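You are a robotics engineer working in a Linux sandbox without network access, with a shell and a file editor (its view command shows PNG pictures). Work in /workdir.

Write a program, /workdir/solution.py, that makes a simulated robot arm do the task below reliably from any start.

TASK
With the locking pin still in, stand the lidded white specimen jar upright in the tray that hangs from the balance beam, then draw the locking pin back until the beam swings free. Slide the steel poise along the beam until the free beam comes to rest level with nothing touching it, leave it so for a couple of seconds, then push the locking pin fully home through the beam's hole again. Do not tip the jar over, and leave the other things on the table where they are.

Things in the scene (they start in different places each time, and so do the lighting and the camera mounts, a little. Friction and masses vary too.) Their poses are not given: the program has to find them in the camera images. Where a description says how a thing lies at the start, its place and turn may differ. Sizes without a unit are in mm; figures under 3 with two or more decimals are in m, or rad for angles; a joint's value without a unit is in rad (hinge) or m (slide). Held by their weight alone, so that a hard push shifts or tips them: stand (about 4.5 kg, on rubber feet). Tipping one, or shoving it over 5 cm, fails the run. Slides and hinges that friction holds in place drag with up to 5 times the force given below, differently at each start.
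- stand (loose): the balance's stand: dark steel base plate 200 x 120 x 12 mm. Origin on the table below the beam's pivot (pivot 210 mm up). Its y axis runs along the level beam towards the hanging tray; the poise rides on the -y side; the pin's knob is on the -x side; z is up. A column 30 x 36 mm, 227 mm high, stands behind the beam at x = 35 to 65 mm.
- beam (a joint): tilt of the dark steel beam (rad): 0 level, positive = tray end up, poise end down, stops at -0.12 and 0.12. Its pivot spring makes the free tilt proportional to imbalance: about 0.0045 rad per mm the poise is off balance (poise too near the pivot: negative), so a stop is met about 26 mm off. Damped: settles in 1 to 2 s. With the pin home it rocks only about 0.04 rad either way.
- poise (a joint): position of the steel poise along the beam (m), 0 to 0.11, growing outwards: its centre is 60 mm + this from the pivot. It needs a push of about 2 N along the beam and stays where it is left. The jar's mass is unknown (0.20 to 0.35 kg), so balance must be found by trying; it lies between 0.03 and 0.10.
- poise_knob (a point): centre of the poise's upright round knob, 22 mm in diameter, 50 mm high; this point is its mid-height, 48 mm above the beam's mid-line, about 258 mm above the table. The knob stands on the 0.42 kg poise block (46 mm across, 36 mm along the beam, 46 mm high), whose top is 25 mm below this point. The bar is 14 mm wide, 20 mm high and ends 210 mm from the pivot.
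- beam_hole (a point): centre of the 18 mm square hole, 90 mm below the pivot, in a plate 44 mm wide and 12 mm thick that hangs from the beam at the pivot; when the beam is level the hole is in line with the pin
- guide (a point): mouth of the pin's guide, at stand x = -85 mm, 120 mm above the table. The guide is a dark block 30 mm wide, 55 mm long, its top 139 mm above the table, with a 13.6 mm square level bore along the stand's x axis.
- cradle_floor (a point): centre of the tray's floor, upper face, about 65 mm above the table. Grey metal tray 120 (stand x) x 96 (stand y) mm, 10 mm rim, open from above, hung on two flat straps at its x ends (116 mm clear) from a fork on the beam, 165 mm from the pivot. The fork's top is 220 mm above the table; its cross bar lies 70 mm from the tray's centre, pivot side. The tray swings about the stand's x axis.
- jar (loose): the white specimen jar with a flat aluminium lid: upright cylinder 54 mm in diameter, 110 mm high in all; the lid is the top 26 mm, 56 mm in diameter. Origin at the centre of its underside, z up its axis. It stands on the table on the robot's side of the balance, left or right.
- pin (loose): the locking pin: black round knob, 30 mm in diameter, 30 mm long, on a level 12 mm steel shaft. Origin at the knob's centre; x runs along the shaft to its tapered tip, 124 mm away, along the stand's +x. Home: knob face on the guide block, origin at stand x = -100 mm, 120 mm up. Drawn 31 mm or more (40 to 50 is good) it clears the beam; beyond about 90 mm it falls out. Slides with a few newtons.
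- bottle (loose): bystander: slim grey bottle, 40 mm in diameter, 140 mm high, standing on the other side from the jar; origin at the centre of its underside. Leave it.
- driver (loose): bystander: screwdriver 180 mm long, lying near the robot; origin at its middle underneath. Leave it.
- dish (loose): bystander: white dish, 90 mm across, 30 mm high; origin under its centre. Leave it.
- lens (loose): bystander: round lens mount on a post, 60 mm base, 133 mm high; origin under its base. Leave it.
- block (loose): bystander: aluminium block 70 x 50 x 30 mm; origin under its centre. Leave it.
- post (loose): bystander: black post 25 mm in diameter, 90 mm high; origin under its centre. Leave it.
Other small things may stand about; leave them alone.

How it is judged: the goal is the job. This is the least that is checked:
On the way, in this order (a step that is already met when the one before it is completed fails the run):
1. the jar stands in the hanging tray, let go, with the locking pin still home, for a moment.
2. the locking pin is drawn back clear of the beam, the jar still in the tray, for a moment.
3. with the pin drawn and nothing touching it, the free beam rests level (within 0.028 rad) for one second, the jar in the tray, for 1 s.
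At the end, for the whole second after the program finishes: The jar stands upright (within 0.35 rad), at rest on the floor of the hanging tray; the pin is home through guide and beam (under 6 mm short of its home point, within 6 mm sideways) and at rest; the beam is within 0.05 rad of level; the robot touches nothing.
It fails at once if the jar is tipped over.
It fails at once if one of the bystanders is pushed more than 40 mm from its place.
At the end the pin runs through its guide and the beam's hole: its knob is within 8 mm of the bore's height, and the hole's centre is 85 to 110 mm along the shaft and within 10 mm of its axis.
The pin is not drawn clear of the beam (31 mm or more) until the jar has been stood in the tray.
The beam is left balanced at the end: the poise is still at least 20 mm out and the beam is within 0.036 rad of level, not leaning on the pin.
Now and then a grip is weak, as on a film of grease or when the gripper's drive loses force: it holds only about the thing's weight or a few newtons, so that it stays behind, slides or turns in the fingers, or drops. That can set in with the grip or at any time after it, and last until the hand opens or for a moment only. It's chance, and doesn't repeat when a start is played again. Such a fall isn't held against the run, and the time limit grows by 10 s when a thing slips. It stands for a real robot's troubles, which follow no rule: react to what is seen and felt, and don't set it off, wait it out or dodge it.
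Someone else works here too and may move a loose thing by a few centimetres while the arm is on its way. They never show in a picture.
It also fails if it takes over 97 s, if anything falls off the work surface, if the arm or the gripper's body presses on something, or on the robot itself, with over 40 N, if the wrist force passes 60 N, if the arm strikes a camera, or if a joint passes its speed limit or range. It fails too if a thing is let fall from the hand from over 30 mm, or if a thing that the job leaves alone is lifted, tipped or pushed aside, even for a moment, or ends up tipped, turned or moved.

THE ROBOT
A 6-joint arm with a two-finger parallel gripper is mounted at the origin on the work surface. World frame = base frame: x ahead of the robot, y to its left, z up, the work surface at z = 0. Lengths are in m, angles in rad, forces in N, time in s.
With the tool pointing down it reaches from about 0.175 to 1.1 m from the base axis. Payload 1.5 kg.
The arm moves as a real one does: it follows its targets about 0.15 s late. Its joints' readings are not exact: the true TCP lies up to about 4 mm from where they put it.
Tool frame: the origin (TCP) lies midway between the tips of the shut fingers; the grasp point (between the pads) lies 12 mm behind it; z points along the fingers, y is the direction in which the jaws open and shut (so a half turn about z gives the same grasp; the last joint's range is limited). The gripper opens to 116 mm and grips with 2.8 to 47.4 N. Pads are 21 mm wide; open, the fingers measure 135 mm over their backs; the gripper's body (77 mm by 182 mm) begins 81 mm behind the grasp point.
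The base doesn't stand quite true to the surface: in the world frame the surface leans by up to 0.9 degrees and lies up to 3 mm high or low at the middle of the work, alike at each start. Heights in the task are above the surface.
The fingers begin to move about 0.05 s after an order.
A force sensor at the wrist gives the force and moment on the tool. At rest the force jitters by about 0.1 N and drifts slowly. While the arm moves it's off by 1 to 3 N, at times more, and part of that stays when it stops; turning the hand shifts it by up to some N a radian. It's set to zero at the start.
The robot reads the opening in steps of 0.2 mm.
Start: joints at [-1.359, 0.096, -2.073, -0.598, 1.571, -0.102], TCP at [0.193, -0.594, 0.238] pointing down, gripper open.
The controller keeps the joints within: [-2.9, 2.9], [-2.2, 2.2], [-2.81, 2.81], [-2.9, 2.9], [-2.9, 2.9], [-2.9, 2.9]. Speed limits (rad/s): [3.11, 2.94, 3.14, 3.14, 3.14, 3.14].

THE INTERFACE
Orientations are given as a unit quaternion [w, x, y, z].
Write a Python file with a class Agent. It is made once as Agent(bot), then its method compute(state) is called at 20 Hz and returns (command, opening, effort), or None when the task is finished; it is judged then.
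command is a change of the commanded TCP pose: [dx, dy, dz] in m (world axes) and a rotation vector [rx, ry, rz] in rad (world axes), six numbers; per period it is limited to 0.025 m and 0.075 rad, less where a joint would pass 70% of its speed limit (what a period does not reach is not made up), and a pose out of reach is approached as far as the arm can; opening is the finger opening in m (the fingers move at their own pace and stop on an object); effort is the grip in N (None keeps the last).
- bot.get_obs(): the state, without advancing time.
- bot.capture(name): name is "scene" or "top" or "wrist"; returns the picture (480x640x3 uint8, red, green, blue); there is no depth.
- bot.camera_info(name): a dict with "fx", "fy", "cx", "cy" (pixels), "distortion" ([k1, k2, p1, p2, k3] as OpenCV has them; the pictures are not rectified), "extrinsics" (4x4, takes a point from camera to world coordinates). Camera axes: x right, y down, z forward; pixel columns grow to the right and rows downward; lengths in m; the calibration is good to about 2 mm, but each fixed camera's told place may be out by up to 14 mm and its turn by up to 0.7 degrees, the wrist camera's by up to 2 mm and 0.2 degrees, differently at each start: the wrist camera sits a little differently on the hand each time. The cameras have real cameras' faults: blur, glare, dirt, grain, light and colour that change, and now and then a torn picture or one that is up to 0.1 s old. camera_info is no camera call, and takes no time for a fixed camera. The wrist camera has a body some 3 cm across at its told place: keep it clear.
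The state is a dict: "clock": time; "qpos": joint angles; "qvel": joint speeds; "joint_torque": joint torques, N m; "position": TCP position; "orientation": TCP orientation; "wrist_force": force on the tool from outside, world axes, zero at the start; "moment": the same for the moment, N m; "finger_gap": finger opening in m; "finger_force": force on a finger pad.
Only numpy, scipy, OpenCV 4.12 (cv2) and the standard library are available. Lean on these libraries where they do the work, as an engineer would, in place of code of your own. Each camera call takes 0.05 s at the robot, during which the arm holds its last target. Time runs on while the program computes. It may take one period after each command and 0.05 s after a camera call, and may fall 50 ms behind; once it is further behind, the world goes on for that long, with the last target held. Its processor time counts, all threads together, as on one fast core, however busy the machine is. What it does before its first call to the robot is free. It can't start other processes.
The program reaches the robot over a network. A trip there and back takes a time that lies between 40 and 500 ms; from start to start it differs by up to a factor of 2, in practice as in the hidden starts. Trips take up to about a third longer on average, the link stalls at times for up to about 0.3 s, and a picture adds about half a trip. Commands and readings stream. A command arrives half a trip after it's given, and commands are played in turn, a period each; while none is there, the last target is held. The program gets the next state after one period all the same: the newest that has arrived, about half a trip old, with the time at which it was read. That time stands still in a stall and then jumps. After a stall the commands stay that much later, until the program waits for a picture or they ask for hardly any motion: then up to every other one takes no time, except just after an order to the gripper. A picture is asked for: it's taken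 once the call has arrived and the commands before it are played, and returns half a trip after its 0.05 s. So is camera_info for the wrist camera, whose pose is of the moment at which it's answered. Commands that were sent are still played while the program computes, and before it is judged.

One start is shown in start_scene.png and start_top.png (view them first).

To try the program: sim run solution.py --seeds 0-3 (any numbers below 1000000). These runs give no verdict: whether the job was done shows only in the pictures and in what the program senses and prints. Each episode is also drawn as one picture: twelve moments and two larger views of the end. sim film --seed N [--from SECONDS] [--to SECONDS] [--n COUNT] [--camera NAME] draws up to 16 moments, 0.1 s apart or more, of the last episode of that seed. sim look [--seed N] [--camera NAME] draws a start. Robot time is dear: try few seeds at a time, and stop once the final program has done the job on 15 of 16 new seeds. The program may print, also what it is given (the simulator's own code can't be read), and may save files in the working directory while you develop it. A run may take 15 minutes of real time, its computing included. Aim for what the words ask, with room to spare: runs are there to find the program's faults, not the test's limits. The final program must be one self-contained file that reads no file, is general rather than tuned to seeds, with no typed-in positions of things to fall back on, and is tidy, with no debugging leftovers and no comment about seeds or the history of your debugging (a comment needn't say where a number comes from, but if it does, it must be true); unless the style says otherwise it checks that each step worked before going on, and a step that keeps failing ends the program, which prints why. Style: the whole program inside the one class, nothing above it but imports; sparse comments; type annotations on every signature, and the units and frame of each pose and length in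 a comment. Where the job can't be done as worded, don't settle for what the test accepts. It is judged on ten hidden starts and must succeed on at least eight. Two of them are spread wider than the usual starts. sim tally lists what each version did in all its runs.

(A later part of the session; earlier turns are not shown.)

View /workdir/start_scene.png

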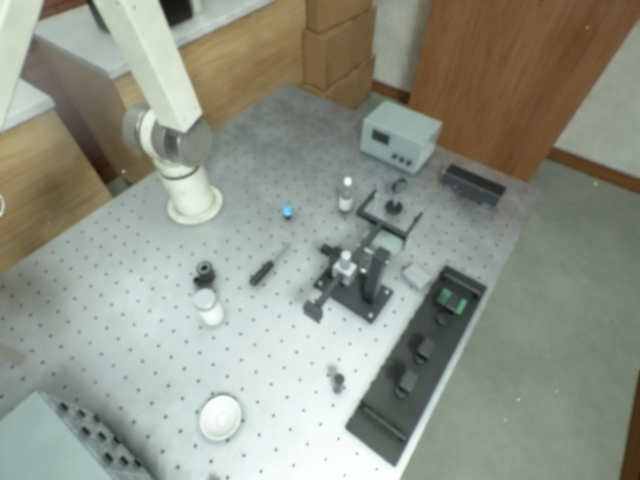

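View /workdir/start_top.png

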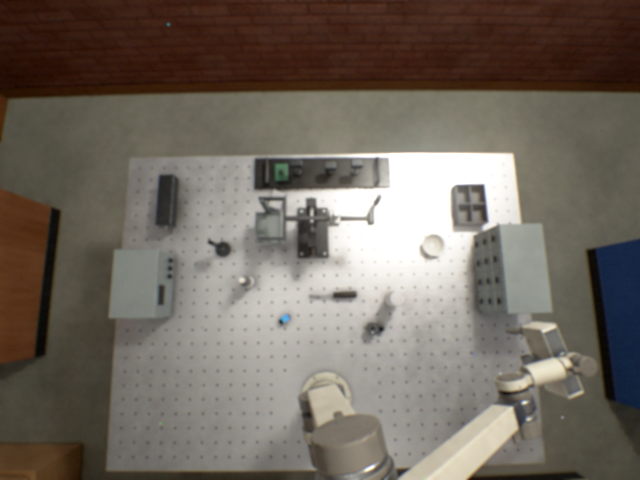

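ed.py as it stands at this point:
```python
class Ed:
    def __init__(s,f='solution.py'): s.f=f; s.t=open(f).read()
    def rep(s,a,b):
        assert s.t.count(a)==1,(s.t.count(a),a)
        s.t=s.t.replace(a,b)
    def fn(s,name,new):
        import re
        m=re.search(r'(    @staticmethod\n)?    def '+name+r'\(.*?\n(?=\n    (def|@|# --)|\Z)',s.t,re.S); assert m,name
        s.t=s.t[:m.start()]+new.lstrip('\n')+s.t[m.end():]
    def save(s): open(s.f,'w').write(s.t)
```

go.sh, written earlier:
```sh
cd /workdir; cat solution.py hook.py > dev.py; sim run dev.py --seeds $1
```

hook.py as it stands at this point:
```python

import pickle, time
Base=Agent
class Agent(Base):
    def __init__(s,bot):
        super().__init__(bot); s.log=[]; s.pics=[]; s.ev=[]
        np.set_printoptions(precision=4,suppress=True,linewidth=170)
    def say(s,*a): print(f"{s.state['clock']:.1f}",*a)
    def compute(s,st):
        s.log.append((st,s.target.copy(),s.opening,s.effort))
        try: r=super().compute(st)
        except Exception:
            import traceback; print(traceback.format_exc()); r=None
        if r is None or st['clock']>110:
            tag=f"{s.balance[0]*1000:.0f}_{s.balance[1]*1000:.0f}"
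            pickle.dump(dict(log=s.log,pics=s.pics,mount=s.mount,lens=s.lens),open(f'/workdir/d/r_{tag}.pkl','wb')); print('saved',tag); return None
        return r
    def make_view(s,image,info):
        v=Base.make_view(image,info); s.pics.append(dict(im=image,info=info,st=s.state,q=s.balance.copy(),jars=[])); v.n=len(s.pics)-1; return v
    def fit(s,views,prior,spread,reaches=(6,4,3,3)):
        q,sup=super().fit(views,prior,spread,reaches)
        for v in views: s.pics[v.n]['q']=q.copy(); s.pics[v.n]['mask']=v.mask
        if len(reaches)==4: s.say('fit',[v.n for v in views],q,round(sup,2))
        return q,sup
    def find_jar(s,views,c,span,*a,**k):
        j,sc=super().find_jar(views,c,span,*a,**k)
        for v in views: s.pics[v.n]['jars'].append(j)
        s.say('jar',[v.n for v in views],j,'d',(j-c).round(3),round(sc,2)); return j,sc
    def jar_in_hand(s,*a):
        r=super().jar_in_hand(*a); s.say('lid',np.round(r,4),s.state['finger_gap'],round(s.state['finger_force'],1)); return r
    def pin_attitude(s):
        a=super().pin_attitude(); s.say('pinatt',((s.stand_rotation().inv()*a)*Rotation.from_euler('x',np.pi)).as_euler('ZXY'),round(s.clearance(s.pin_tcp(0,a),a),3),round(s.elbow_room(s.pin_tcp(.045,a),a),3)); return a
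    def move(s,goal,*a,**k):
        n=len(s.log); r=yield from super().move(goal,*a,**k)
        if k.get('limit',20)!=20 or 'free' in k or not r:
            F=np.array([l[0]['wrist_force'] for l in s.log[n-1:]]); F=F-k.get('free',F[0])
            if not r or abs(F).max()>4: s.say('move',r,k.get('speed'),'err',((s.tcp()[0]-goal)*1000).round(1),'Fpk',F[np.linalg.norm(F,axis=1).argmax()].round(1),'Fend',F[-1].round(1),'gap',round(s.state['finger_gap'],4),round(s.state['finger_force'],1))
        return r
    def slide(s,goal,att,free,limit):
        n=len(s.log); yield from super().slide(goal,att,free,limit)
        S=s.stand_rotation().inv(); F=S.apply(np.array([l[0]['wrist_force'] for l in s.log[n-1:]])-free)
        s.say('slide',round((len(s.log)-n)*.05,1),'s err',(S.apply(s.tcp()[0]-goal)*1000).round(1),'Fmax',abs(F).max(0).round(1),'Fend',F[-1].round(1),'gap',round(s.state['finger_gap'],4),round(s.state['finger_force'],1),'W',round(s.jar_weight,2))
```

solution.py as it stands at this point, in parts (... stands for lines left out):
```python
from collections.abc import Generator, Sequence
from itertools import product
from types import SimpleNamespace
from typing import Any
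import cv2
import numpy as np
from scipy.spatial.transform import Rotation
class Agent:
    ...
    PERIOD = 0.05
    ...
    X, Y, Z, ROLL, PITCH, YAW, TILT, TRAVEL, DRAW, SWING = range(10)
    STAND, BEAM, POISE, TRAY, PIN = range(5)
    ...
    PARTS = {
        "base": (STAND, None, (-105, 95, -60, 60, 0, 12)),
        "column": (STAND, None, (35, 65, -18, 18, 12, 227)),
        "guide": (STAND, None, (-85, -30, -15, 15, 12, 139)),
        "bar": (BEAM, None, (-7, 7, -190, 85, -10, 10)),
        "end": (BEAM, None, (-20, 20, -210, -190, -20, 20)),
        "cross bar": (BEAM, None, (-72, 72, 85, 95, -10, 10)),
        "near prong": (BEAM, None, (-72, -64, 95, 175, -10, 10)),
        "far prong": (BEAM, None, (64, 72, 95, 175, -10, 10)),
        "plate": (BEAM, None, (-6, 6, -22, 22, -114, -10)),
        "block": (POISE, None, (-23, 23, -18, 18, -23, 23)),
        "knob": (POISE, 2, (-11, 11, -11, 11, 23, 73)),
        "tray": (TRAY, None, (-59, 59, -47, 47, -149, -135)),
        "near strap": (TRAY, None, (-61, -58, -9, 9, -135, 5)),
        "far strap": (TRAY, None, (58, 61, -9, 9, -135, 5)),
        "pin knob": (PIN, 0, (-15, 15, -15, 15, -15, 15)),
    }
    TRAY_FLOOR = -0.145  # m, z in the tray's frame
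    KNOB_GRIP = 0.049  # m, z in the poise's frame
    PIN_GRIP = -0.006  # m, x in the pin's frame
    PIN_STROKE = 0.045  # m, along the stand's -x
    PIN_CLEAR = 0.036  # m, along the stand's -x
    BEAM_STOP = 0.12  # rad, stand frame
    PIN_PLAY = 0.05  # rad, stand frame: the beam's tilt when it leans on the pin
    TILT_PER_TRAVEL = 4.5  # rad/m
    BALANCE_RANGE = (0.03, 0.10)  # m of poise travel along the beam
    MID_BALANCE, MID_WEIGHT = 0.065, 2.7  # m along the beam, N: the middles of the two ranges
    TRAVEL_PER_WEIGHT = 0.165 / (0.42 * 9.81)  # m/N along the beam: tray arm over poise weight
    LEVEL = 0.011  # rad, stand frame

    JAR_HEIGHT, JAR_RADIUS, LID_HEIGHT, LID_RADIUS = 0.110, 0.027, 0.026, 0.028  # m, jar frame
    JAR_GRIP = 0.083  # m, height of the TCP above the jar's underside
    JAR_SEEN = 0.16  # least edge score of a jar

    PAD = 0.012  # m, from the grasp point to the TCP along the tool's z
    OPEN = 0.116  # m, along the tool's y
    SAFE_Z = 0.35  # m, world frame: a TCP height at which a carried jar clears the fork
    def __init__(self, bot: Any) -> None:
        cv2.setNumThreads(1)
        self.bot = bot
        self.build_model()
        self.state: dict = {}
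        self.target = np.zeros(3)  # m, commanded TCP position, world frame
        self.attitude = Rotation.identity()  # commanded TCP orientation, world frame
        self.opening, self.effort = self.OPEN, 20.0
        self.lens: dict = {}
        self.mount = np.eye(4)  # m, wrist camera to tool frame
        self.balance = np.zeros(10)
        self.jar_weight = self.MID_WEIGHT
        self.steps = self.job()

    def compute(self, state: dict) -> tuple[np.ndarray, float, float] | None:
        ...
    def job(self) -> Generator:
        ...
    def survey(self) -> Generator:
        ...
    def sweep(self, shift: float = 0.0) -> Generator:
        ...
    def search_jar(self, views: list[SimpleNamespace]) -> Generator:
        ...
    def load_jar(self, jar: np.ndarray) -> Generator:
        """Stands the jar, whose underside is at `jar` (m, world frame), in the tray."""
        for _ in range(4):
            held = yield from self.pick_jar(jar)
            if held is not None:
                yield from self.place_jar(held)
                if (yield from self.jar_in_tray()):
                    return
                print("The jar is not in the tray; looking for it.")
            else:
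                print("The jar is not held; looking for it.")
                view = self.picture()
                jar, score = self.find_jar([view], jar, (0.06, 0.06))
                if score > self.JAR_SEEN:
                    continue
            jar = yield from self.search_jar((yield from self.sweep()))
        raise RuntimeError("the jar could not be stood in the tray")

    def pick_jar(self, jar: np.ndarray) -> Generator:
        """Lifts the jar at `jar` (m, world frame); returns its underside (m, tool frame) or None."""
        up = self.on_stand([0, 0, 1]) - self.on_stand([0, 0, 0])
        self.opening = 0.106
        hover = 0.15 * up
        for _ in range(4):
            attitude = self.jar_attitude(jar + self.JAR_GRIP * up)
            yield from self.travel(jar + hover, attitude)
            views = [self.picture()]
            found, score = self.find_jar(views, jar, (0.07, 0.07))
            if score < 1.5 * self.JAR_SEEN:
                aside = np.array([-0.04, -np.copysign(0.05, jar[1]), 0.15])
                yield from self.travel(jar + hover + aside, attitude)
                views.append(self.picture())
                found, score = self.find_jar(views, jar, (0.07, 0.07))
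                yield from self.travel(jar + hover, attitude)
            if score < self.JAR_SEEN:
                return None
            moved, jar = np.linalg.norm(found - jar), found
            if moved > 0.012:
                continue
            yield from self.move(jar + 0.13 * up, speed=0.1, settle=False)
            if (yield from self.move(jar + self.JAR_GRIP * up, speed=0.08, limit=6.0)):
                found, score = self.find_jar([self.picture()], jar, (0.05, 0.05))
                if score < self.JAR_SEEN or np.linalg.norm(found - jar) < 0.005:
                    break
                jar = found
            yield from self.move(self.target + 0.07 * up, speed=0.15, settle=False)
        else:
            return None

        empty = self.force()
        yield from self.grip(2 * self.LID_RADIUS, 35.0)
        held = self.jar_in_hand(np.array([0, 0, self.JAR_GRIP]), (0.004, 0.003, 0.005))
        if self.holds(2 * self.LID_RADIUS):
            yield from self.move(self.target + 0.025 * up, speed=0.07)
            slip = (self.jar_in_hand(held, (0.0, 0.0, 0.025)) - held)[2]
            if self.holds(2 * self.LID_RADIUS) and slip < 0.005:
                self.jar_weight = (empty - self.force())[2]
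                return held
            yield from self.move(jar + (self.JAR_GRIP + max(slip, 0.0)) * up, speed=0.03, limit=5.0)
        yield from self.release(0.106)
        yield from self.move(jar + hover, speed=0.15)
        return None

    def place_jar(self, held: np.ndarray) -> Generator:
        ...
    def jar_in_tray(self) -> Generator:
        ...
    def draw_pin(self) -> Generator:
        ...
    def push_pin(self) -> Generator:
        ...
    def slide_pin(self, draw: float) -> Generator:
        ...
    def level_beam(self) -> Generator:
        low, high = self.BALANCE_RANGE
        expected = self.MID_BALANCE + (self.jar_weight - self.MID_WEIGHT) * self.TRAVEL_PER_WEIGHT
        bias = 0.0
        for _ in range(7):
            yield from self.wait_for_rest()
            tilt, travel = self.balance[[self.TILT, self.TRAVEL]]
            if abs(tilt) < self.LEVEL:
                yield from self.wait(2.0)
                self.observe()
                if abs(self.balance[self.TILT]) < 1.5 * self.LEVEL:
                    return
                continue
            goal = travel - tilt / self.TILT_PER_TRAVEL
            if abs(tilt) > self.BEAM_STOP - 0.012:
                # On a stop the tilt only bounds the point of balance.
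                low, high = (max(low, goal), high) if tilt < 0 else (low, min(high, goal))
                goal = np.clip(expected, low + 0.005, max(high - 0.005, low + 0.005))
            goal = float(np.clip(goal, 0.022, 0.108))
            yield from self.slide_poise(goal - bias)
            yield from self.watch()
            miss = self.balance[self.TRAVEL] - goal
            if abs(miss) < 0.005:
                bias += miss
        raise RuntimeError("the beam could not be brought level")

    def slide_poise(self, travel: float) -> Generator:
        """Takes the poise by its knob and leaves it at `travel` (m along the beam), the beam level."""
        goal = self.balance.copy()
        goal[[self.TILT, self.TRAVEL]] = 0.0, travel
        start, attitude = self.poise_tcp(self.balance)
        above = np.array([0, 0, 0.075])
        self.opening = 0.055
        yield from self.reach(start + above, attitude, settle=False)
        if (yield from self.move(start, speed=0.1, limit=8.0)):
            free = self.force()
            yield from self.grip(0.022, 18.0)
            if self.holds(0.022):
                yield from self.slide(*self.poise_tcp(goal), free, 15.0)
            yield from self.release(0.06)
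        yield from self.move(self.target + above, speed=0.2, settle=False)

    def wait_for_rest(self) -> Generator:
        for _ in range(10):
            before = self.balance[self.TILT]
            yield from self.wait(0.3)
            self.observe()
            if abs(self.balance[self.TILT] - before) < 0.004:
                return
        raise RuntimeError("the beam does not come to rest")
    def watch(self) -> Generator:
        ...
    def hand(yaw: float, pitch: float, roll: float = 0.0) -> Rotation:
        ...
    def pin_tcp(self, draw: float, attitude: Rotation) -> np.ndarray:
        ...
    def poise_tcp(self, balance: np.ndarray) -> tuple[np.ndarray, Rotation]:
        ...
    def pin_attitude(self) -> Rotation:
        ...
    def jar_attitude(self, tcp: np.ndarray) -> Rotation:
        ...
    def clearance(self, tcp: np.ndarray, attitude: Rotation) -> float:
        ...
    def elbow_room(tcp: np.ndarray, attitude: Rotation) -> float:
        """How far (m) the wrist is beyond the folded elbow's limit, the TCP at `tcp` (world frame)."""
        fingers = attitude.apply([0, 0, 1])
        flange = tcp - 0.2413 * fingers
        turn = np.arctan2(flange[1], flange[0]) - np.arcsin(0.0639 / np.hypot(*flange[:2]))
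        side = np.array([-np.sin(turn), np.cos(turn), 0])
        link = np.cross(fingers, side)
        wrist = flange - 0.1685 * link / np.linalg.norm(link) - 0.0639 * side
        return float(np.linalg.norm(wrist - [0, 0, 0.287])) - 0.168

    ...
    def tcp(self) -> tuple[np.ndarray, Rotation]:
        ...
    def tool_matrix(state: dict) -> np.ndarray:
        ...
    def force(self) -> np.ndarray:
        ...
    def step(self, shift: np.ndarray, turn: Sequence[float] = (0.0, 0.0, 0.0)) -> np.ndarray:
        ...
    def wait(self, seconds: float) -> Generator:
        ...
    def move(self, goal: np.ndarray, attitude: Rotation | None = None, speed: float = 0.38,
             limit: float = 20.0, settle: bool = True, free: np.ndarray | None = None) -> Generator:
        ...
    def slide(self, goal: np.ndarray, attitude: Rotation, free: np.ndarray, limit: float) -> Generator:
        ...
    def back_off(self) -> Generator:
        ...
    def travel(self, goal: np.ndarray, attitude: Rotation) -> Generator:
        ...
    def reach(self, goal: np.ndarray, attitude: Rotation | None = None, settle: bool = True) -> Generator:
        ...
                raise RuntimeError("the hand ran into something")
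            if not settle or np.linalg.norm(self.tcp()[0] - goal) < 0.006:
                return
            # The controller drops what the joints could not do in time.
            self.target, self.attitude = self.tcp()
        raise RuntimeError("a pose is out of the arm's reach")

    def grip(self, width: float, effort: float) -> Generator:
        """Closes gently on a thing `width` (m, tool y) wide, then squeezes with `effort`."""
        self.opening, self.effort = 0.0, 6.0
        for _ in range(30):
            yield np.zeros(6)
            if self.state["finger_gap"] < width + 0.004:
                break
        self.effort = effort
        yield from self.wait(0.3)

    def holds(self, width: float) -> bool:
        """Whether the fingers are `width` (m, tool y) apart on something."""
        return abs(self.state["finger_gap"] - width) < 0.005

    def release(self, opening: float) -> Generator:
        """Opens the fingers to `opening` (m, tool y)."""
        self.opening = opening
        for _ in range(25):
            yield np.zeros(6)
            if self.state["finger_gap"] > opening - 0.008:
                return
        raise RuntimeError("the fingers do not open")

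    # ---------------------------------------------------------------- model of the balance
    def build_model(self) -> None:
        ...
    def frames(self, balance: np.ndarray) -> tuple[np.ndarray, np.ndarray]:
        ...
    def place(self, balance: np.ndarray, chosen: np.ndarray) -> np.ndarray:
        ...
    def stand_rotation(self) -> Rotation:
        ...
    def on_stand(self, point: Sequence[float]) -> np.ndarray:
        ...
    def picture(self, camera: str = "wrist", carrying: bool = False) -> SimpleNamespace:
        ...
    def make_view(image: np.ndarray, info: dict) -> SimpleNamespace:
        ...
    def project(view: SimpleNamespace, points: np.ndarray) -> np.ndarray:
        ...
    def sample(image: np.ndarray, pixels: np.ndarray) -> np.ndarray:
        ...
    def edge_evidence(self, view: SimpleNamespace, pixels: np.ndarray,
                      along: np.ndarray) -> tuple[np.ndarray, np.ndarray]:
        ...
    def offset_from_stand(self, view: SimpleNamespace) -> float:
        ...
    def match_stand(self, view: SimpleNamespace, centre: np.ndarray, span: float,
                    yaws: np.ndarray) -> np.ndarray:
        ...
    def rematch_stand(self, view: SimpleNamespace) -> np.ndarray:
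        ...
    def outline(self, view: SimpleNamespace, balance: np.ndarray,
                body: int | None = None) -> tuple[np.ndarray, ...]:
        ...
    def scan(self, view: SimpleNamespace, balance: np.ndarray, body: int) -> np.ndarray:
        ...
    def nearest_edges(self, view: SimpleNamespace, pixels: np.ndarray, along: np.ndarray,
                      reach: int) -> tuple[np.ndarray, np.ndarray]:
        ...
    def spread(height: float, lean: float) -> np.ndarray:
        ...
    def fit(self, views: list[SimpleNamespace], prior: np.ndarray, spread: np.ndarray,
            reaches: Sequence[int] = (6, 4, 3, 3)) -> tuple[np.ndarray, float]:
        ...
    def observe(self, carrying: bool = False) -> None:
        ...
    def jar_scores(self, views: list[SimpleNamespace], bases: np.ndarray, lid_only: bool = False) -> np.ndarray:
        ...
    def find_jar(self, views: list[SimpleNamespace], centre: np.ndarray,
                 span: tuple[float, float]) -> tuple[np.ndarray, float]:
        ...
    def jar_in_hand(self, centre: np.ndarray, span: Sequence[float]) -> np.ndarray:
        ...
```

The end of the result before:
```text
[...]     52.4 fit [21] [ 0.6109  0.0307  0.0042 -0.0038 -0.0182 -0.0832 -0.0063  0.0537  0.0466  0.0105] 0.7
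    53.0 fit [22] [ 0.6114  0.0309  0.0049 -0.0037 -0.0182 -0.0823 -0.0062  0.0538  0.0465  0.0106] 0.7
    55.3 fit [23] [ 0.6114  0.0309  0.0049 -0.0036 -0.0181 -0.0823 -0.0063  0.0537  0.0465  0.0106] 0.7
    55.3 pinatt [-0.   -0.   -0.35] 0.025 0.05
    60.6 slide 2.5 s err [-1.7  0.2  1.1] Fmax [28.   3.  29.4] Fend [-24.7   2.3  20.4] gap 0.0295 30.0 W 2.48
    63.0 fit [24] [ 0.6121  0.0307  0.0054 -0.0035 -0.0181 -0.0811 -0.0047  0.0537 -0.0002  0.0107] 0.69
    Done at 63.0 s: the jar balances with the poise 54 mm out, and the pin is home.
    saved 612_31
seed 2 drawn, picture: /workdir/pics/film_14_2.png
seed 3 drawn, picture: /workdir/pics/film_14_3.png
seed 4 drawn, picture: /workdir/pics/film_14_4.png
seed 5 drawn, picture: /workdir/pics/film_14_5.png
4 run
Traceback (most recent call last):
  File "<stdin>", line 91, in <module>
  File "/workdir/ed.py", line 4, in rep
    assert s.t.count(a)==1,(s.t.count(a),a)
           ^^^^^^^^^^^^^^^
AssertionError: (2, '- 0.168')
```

```bash
cd /workdir; cat > e1.py <<'E'
from ed import Ed
e=Ed()
e.fn('slide','''
    def slide(self, shift: np.ndarray, attitude: Rotation, direction: np.ndarray,
              free: np.ndarray, limit: float) -> Generator:
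        """Drags a guided thing by `shift` (m, world frame), measured along its guide's `direction`.

        The arm yields under load, so the target runs ahead as far as needed, and gives way to side
        forces. Stops early if the drag, counted from the reading `free`, passes `limit`.
        """
        goal = self.tcp()[0] + shift
        direction = direction * np.sign(shift @ direction)
        length = max(shift @ direction, 0.001)
        across, turn = shift - length * direction, (attitude * self.attitude.inv()).as_rotvec()
        sent, clock = 0.0, None
        for _ in range(160):
            force = self.force() - free
            left = (goal - self.tcp()[0]) @ direction
            if left < 0.001 or sent > length + 0.015 or -force @ direction > limit:
                break
            if self.state["clock"] == clock:  # the link has stalled
                yield np.zeros(6)
                continue
            clock = self.state["clock"]
            side = force - (force @ direction) * direction
            speed = np.clip(min(1.6 * left, 0.008 + 5 * sent), 0.005, 0.045)
            advance = self.PERIOD * speed * np.clip(1.5 - np.linalg.norm(side) / 8, 0.15, 1.0)
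            give = 0.00003 * (side - np.clip(side, -1.5, 1.5))
            share = np.clip(length - sent, 0.0, advance) / length
            sent += advance
            yield self.step(advance * direction + share * across + give, share * turn)
        yield from self.wait(0.1)
''')
e.fn('slide_pin','''
    def slide_pin(self, draw: float, effort: float) -> Generator:
        """Takes the pin by its knob and slides it to `draw` (m from home, along the stand's -x).

        A light `effort` lets the pads slip before the stand can be shoved.
        """
        attitude = self.pin_attitude()
        along, _, up = self.stand_rotation().as_matrix().T
        start = self.pin_tcp(self.balance[self.DRAW], attitude)
        stroke = self.balance[self.DRAW] - draw
        # Coming in from behind takes up the joints' friction before a push begins.
        behind = start - along * (0.008 if stroke > 0 else 0.0)
        self.opening = 0.06
        yield from self.reach(behind + 0.05 * up, attitude, settle=False)
        if ((yield from self.move(behind, speed=0.08, limit=8.0, settle=False))
                and (yield from self.move(start, speed=0.03, limit=8.0))):
            free = self.force()
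            if (yield from self.grip(self.PIN_KNOB, effort)):
                # The knob sags in the bore's play, and would bind if it were pressed down.
                yield self.step(0.0008 * up)
                lift = 0.0012 * up if stroke > 0.02 else 0.0
                yield from self.slide(stroke * along + lift, attitude, along, free, effort)
            yield from self.release(0.06)
        yield from self.move(self.target + 0.05 * up, speed=0.15, settle=False)
''')
e.rep('''        for _ in range(4):
            yield from self.slide_pin(self.PIN_STROKE)''','''        for effort in self.PIN_EFFORTS:
            yield from self.slide_pin(self.PIN_STROKE, effort)''')
e.rep('''        for _ in range(4):
            yield from self.slide_pin(-0.0012)''','''        for effort in self.PIN_EFFORTS:
            yield from self.slide_pin(-0.001, effort)''')
e.rep("    PIN_STROKE =","    PIN_KNOB = 0.030  # m, across the pin's axis\n    PIN_EFFORTS = (10.0, 14.0, 18.0, 20.0)  # N, one for each try\n    PIN_STROKE =")
e.fn('slide_poise','''
    def slide_poise(self, travel: float) -> Generator:
        """Takes the poise by its knob and leaves it at `travel` (m along the beam), the beam level."""
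        goal = self.balance.copy()
        goal[[self.TILT, self.TRAVEL]] = 0.0, travel
        start, attitude = self.poise_tcp(self.balance)
        above = np.array([0, 0, 0.075])
        self.opening = 0.055
        yield from self.reach(start + above, attitude, settle=False)
        if (yield from self.move(start, speed=0.1, limit=8.0)):
            free = self.force()
            if (yield from self.grip(0.022, 12.0)):
                # The knob's distance from the pivot gives the travel whatever the beam's tilt.
                radial = self.stand_rotation().apply([0, -0.06 - travel, self.KNOB_GRIP])
                end, attitude = self.poise_tcp(goal)
                yield from self.slide(end - self.tcp()[0], attitude, radial / np.linalg.norm(radial), free, 14.0)
            yield from self.release(0.06)
        yield from self.move(self.target + above, speed=0.2, settle=False)
''')
e.fn('grip','''
    def grip(self, width: float, effort: float) -> Generator:
        """Closes gently on a thing `width` (m, tool y) wide; returns whether it is held with `effort`."""
        for again in (True, True, False):
            self.opening, self.effort = 0.0, 6.0
            for _ in range(30):
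                yield np.zeros(6)
                if self.state["finger_gap"] < width + 0.004:
                    break
            self.effort = effort
            for count in range(14):
                yield np.zeros(6)
                if count > 4 and self.state["finger_force"] > 0.8 * effort:
                    return self.holds(width)
            print("The grip is weak.")
            if again:
                yield from self.release(width + 0.025)
        return False
''')
e.rep('''        yield from self.grip(2 * self.LID_RADIUS, 35.0)
        held = self.jar_in_hand(np.array([0, 0, self.JAR_GRIP]), (0.004, 0.003, 0.005))
        if self.holds(2 * self.LID_RADIUS):
''','''        if (yield from self.grip(2 * self.LID_RADIUS, 35.0)):
            held = self.jar_in_hand(np.array([0, 0, self.JAR_GRIP]), (0.004, 0.004, 0.006))
''')
e.rep("    MID_BALANCE, MID_WEIGHT = 0.065, 2.7  # m along the beam, N: the middles of the two ranges\n","    TARE = -0.049  # m along the beam: rough travel that would balance the empty tray\n")
e.rep("self.MID_BALANCE + (self.jar_weight - self.MID_WEIGHT) * self.TRAVEL_PER_WEIGHT","self.TARE + self.jar_weight * self.TRAVEL_PER_WEIGHT")
e.rep("self.jar_weight = self.MID_WEIGHT","self.jar_weight = 0.0")
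e.rep("slip < 0.005","slip < 0.007 and self.state[\"finger_force\"] > 0.8 * self.effort")
e.rep(")) - 0.168\n",")) - 0.175\n")
e.save()
h=Ed('hook.py'); h.rep("def slide(s,goal,att,free,limit):\n        n=len(s.log); yield from super().slide(goal,att,free,limit)","def slide(s,sh,att,di,free,limit):\n        goal=s.tcp()[0]+sh; n=len(s.log); yield from super().slide(sh,att,di,free,limit)")
h.rep("if len(reaches)==4: s.say('fit',[v.n for v in views],q,round(sup,2))","if len(reaches)==4 and (sup<.58 or abs(q-getattr(s,'lq',0))[[0,1,6,7,8]].max()>.002): s.say('fit',[v.n for v in views],q,round(sup,2)); s.lq=q"); h.save()
E
python3 e1.py && bash go.sh 2,3,6,7
```

```text
seed 2: ran (65.23 s, 2.59 s of it while the program computed)
  peaks (forces smoothed over 0.04 s; joint_speed as a share of its limit): {'wrist_N': 21.72, 'joint_speed': 0.43}; upsets: ['jar was moved 19 mm at 8.2 s']
  printed:
    6.2 fit [1, 2, 3] [ 0.5102 -0.1198  0.0024 -0.0045 -0.0184 -0.1505  0.0645  0.0108  0.0002  0.0021] 0.68
    6.2 jar [1, 2, 3] [ 0.4442  0.2383 -0.0013] d [ 0.102  0.333 -0.001] 0.54
    8.7 jar [4] [ 0.4586  0.23   -0.001 ] d [ 0.014 -0.008  0.   ] 0.59
    9.6 jar [5] [ 0.4571  0.2303 -0.001 ] d [-0.001  0.    -0.   ] 0.64
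    11.3 jar [6] [ 0.4566  0.2308 -0.001 ] d [-0.     0.001  0.   ] 0.68
    12.3 lid [-0.003 -0.001  0.088] 0.055349999999999996 35.0
    13.4 lid [-0.003 -0.001  0.089] 0.055349999999999996 35.0
    15.9 lid [-0.003 -0.001  0.088] 0.055349999999999996 35.0
    18.8 move False 0.015 err [ 0.9 -0.5  2. ] Fpk [-1.8  1.   9. ] Fend [-1.8  1.1  8.8] gap 0.0556 35.0
    22.1 fit [11] [ 0.5106 -0.1187  0.0029 -0.0046 -0.0187 -0.1523 -0.0579  0.0115  0.0003  0.0243] 0.7
    22.4 jar [12] [0.5355 0.0446 0.0577] d [ 0.    -0.003  0.   ] 0.46
    22.4 pinatt [-0.   0.3 -0.1] 0.025 0.018
    The grip is weak.
    28.4 slide 1.8 s err [-1.2 -0.6  1.3] Fmax [2.1 3.6 2.1] Fend [ 0.4  1.6 -0.8] gap 0.0297 10.0 W 3.12
    30.9 fit [13] [ 0.512  -0.1191  0.0059 -0.0048 -0.0189 -0.1501 -0.1187  0.011   0.0487  0.0182] 0.72
    36.7 slide 2.4 s err [ 0.4 -0.7  0.3] Fmax [10.4  5.5  4.1] Fend [-2.5  4.3 -3.2] gap 0.0217 12.0 W 3.12
    39.5 fit [15] [ 0.5106 -0.1188  0.0035 -0.0048 -0.0184 -0.1502  0.0497  0.0795  0.0483  0.021 ] 0.66
    44.2 slide 1.2 s err [ 0.2 -0.2  0.3] Fmax [2.4 5.  1.9] Fend [-1.3 -4.5  1.7] gap 0.0217 12.0 W 3.12
    46.9 fit [17] [ 0.5102 -0.1188  0.0029 -0.0048 -0.018  -0.1507 -0.0113  0.0659  0.0484  0.0205] 0.69
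    50.8 slide 0.5 s err [-0.   1.2  1.8] Fmax [3.4 4.8 3.4] Fend [ 3.4  4.6 -3.3] gap 0.0217 12.0 W 3.12
    53.4 fit [19] [ 0.5104 -0.1186  0.0034 -0.0047 -0.0176 -0.1501  0.0018  0.0689  0.0484  0.0197] 0.67
    56.3 pinatt [-0.   0.3 -0.1] 0.025 0.019
    61.5 slide 2.0 s err [-1.3  0.2  0.2] Fmax [14.4  1.3 13.3] Fend [-14.4  -0.3  13.3] gap 0.0297 10.0 W 3.12
    63.7 fit [22] [ 0.5104 -0.1193  0.0036 -0.0048 -0.0172 -0.1506  0.0024  0.069   0.0003  0.0197] 0.68
    Done at 63.7 s: the jar balances with the poise 69 mm out, and the pin is home.
    saved 510_-119
seed 3: ran (58.78 s, 2.22 s of it while the program computed)
  peaks (forces smoothed over 0.04 s; joint_speed as a share of its limit): {'wrist_N': 20.6, 'joint_speed': 0.31}; upsets: ['jar was moved 25 mm at 8.9 s']
  printed:
    5.8 fit [1, 2, 3] [ 0.6615 -0.1232  0.0057 -0.0032 -0.0129  0.0267  0.0485  0.0017 -0.0027 -0.0021] 0.63
    5.8 jar [1, 2, 3] [ 0.4696 -0.2794  0.0037] d [-0.022 -0.152  0.   ] 0.64
    10.0 jar [4] [ 0.4576 -0.2587  0.0035] d [-0.012  0.021 -0.   ] 0.64
    10.8 jar [5] [ 0.4576 -0.2597  0.0035] d [ 0.    -0.001  0.   ] 0.64
    12.4 jar [6] [ 0.4581 -0.2602  0.0035] d [ 0.001 -0.     0.   ] 0.65
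    13.4 lid [-0.002  0.     0.088] 0.055555 35.0
    14.4 lid [-0.002  0.     0.088] 0.055555 35.0
    17.4 lid [-0.002  0.     0.089] 0.055555 35.0
    23.3 fit [11] [ 0.6615 -0.1229  0.0064 -0.0031 -0.013   0.028  -0.0567  0.0009 -0.0001  0.0112] 0.69
    23.6 jar [12] [0.6576 0.0406 0.0616] d [ 0.002 -0.003  0.   ] 0.43
    23.6 pinatt [-0.    0.   -0.35] 0.025 0.107
    28.3 slide 2.0 s err [ 0.4 -0.4  1.1] Fmax [1.5 3.1 1.9] Fend [ 0.4  2.3 -1.3] gap 0.0297 10.0 W 3.25
    30.4 fit [13] [ 0.6624 -0.1232  0.008  -0.0032 -0.0131  0.0264 -0.1202  0.0013  0.046   0.0099] 0.71
    36.7 slide 2.9 s err [0.2 0.3 0. ] Fmax [3.9 9.  4.7] Fend [ 2.2  8.2 -4.7] gap 0.0217 12.0 W 3.25
    39.4 fit [15] [ 0.6616 -0.1225  0.0065 -0.0035 -0.0133  0.0286  0.0195  0.0821  0.0459  0.0129] 0.71
    44.6 slide 1.8 s err [ 0.1 -0.4 -0. ] Fmax [6.5 8.4 3.6] Fend [-2.3 -8.3  3.6] gap 0.0217 12.0 W 3.25
    47.0 fit [17] [ 0.6614 -0.1227  0.0064 -0.0037 -0.0136  0.0274  0.0005  0.0781  0.046   0.0132] 0.72
    49.9 pinatt [-0.    0.   -0.35] 0.025 0.107
    55.1 slide 2.0 s err [-2.   0.2  0.2] Fmax [14.9  3.1 12.2] Fend [-14.9   3.1  12.2] gap 0.0297 10.0 W 3.25
    57.3 fit [20] [ 0.6617 -0.1237  0.007  -0.004  -0.0139  0.0282  0.0039  0.0778 -0.0002  0.0124] 0.7
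    Done at 57.3 s: the jar balances with the poise 78 mm out, and the pin is home.
    saved 662_-124
seed 6: ran (50.01 s, 2.2 s of it while the program computed)
  peaks (forces smoothed over 0.04 s; joint_speed as a share of its limit): {'wrist_N': 22.04, 'joint_speed': 0.4}
  printed:
    6.2 fit [1, 2, 3] [ 0.531   0.0491  0.0038 -0.0038 -0.0184 -0.0485  0.0453  0.0026 -0.0002  0.0017] 0.69
    6.2 jar [1, 2, 3] [0.4952 0.3822 0.0015] d [0.134 0.325 0.001] 0.47
    9.7 jar [4] [0.4934 0.3868 0.0015] d [-0.002  0.005 -0.   ] 0.61
    11.4 jar [5] [0.4944 0.3868 0.0015] d [0.001 0.    0.   ] 0.66
    12.6 lid [-0.001 -0.002  0.089] 0.055555 35.0
    13.7 lid [-0.001 -0.002  0.091] 0.055555 35.0
    16.3 lid [-0.001 -0.002  0.09 ] 0.055555 35.0
    22.5 fit [10] [ 0.5308  0.0492  0.0046 -0.0031 -0.0187 -0.0488 -0.0603  0.0022 -0.0001  0.0142] 0.7
    22.8 jar [11] [0.5397 0.2114 0.0592] d [ 0.002 -0.005  0.   ] 0.54
    22.8 pinatt [-0.   0.3 -0.1] 0.025 0.003
    27.6 slide 2.1 s err [0.4 0.2 1.1] Fmax [2.3 3.3 4.8] Fend [ 0.4  0.1 -1.2] gap 0.0297 10.0 W 2.54
    29.9 fit [12] [ 0.5314  0.0497  0.0062 -0.0031 -0.0189 -0.0476 -0.123   0.002   0.0461  0.0113] 0.71
    35.2 slide 1.9 s err [0.2 0.9 1.7] Fmax [4.4 8.6 6.7] Fend [ 4.4  7.9 -6.6] gap 0.0217 12.2 W 2.54
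    37.9 fit [14] [ 0.5312  0.0498  0.0043 -0.0031 -0.0194 -0.0501  0.0048  0.0549  0.0471  0.0326] 0.7
    40.8 pinatt [-0.   0.3 -0.1] 0.025 0.003
    45.9 slide 1.8 s err [-1.2  0.8 -0.3] Fmax [16.2  1.8 14.2] Fend [-16.2  -1.8  14.2] gap 0.0297 10.0 W 2.54
    48.5 fit [17] [ 0.5315  0.0493  0.0056 -0.0031 -0.0201 -0.0501  0.0068  0.0548 -0.0001  0.0296] 0.72
    Done at 48.5 s: the jar balances with the poise 55 mm out, and the pin is home.
    saved 531_49
seed 7: ran (57.21 s, 2.31 s of it while the program computed)
  peaks (forces smoothed over 0.04 s; joint_speed as a share of its limit): {'wrist_N': 21.42, 'joint_speed': 0.38}
  printed:
    5.9 fit [1, 2, 3] [ 0.6079  0.0403  0.0026 -0.0053 -0.0136 -0.1017  0.0557  0.0086  0.0002  0.0038] 0.66
    5.9 jar [1, 2, 3] [ 0.4219 -0.2269  0.0019] d [-0.017 -0.285  0.002] 0.57
    10.1 jar [4] [ 0.4234 -0.2271  0.0019] d [ 0.001 -0.     0.   ] 0.63
    11.9 jar [5] [ 0.4234 -0.2266  0.0019] d [0.    0.001 0.   ] 0.6
    12.9 lid [-0.002 -0.002  0.089] 0.055555 35.0
    13.9 lid [-0.002 -0.002  0.089] 0.055555 35.0
    17.2 lid [-0.002 -0.002  0.089] 0.055555 35.0
    23.2 fit [10] [ 0.6075  0.0406  0.0047 -0.005  -0.014  -0.1017 -0.0547  0.0086 -0.0003  0.0018] 0.72
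    23.4 jar [11] [0.625  0.2044 0.0599] d [ 0.001 -0.001  0.   ] 0.51
    23.4 pinatt [-0.   -0.   -0.35] 0.025 0.043
    28.2 slide 2.0 s err [ 0.5 -0.   1.1] Fmax [2.  3.2 2.1] Fend [ 0.1  0.3 -1.3] gap 0.0297 10.0 W 2.2
    30.5 fit [12] [ 0.6081  0.0407  0.0062 -0.0048 -0.0143 -0.1019 -0.12    0.0081  0.0466 -0.0011] 0.74
    35.3 slide 1.4 s err [ 0.1 -0.5  0.9] Fmax [3.5 7.6 6. ] Fend [ 1.8  6.6 -5.9] gap 0.0217 12.0 W 2.2
    37.7 fit [14] [ 0.6074  0.0416  0.0045 -0.0045 -0.0146 -0.0995  0.0273  0.0424  0.0465  0.0003] 0.73
    43.0 slide 1.8 s err [ 0.2 -1.1 -0.9] Fmax [4.1 7.4 6.6] Fend [-1.3 -6.8  6.3] gap 0.0217 12.1 W 2.2
    45.5 fit [16] [ 0.6074  0.041   0.0043 -0.0044 -0.0148 -0.1014 -0.0071  0.035   0.0465  0.0015] 0.74
    48.4 pinatt [-0.   -0.   -0.35] 0.025 0.043
    53.5 slide 1.9 s err [-2.8  0.1  0.1] Fmax [15.6  2.4 11. ] Fend [-15.6   1.7  11. ] gap 0.0297 10.0 W 2.2
    55.7 fit [19] [ 0.6078  0.0409  0.0051 -0.0043 -0.0152 -0.0996 -0.0038  0.0347 -0.0003  0.0014] 0.75
    Done at 55.7 s: the jar balances with the poise 35 mm out, and the pin is home.
    saved 608_41
seed 2 drawn, picture: /workdir/pics/film_18_2.png
seed 3 drawn, picture: /workdir/pics/film_18_3.png
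seed 6 drawn, picture: /workdir/pics/film_18_6.png
seed 7 drawn, picture: /workdir/pics/film_18_7.png
4 run
```

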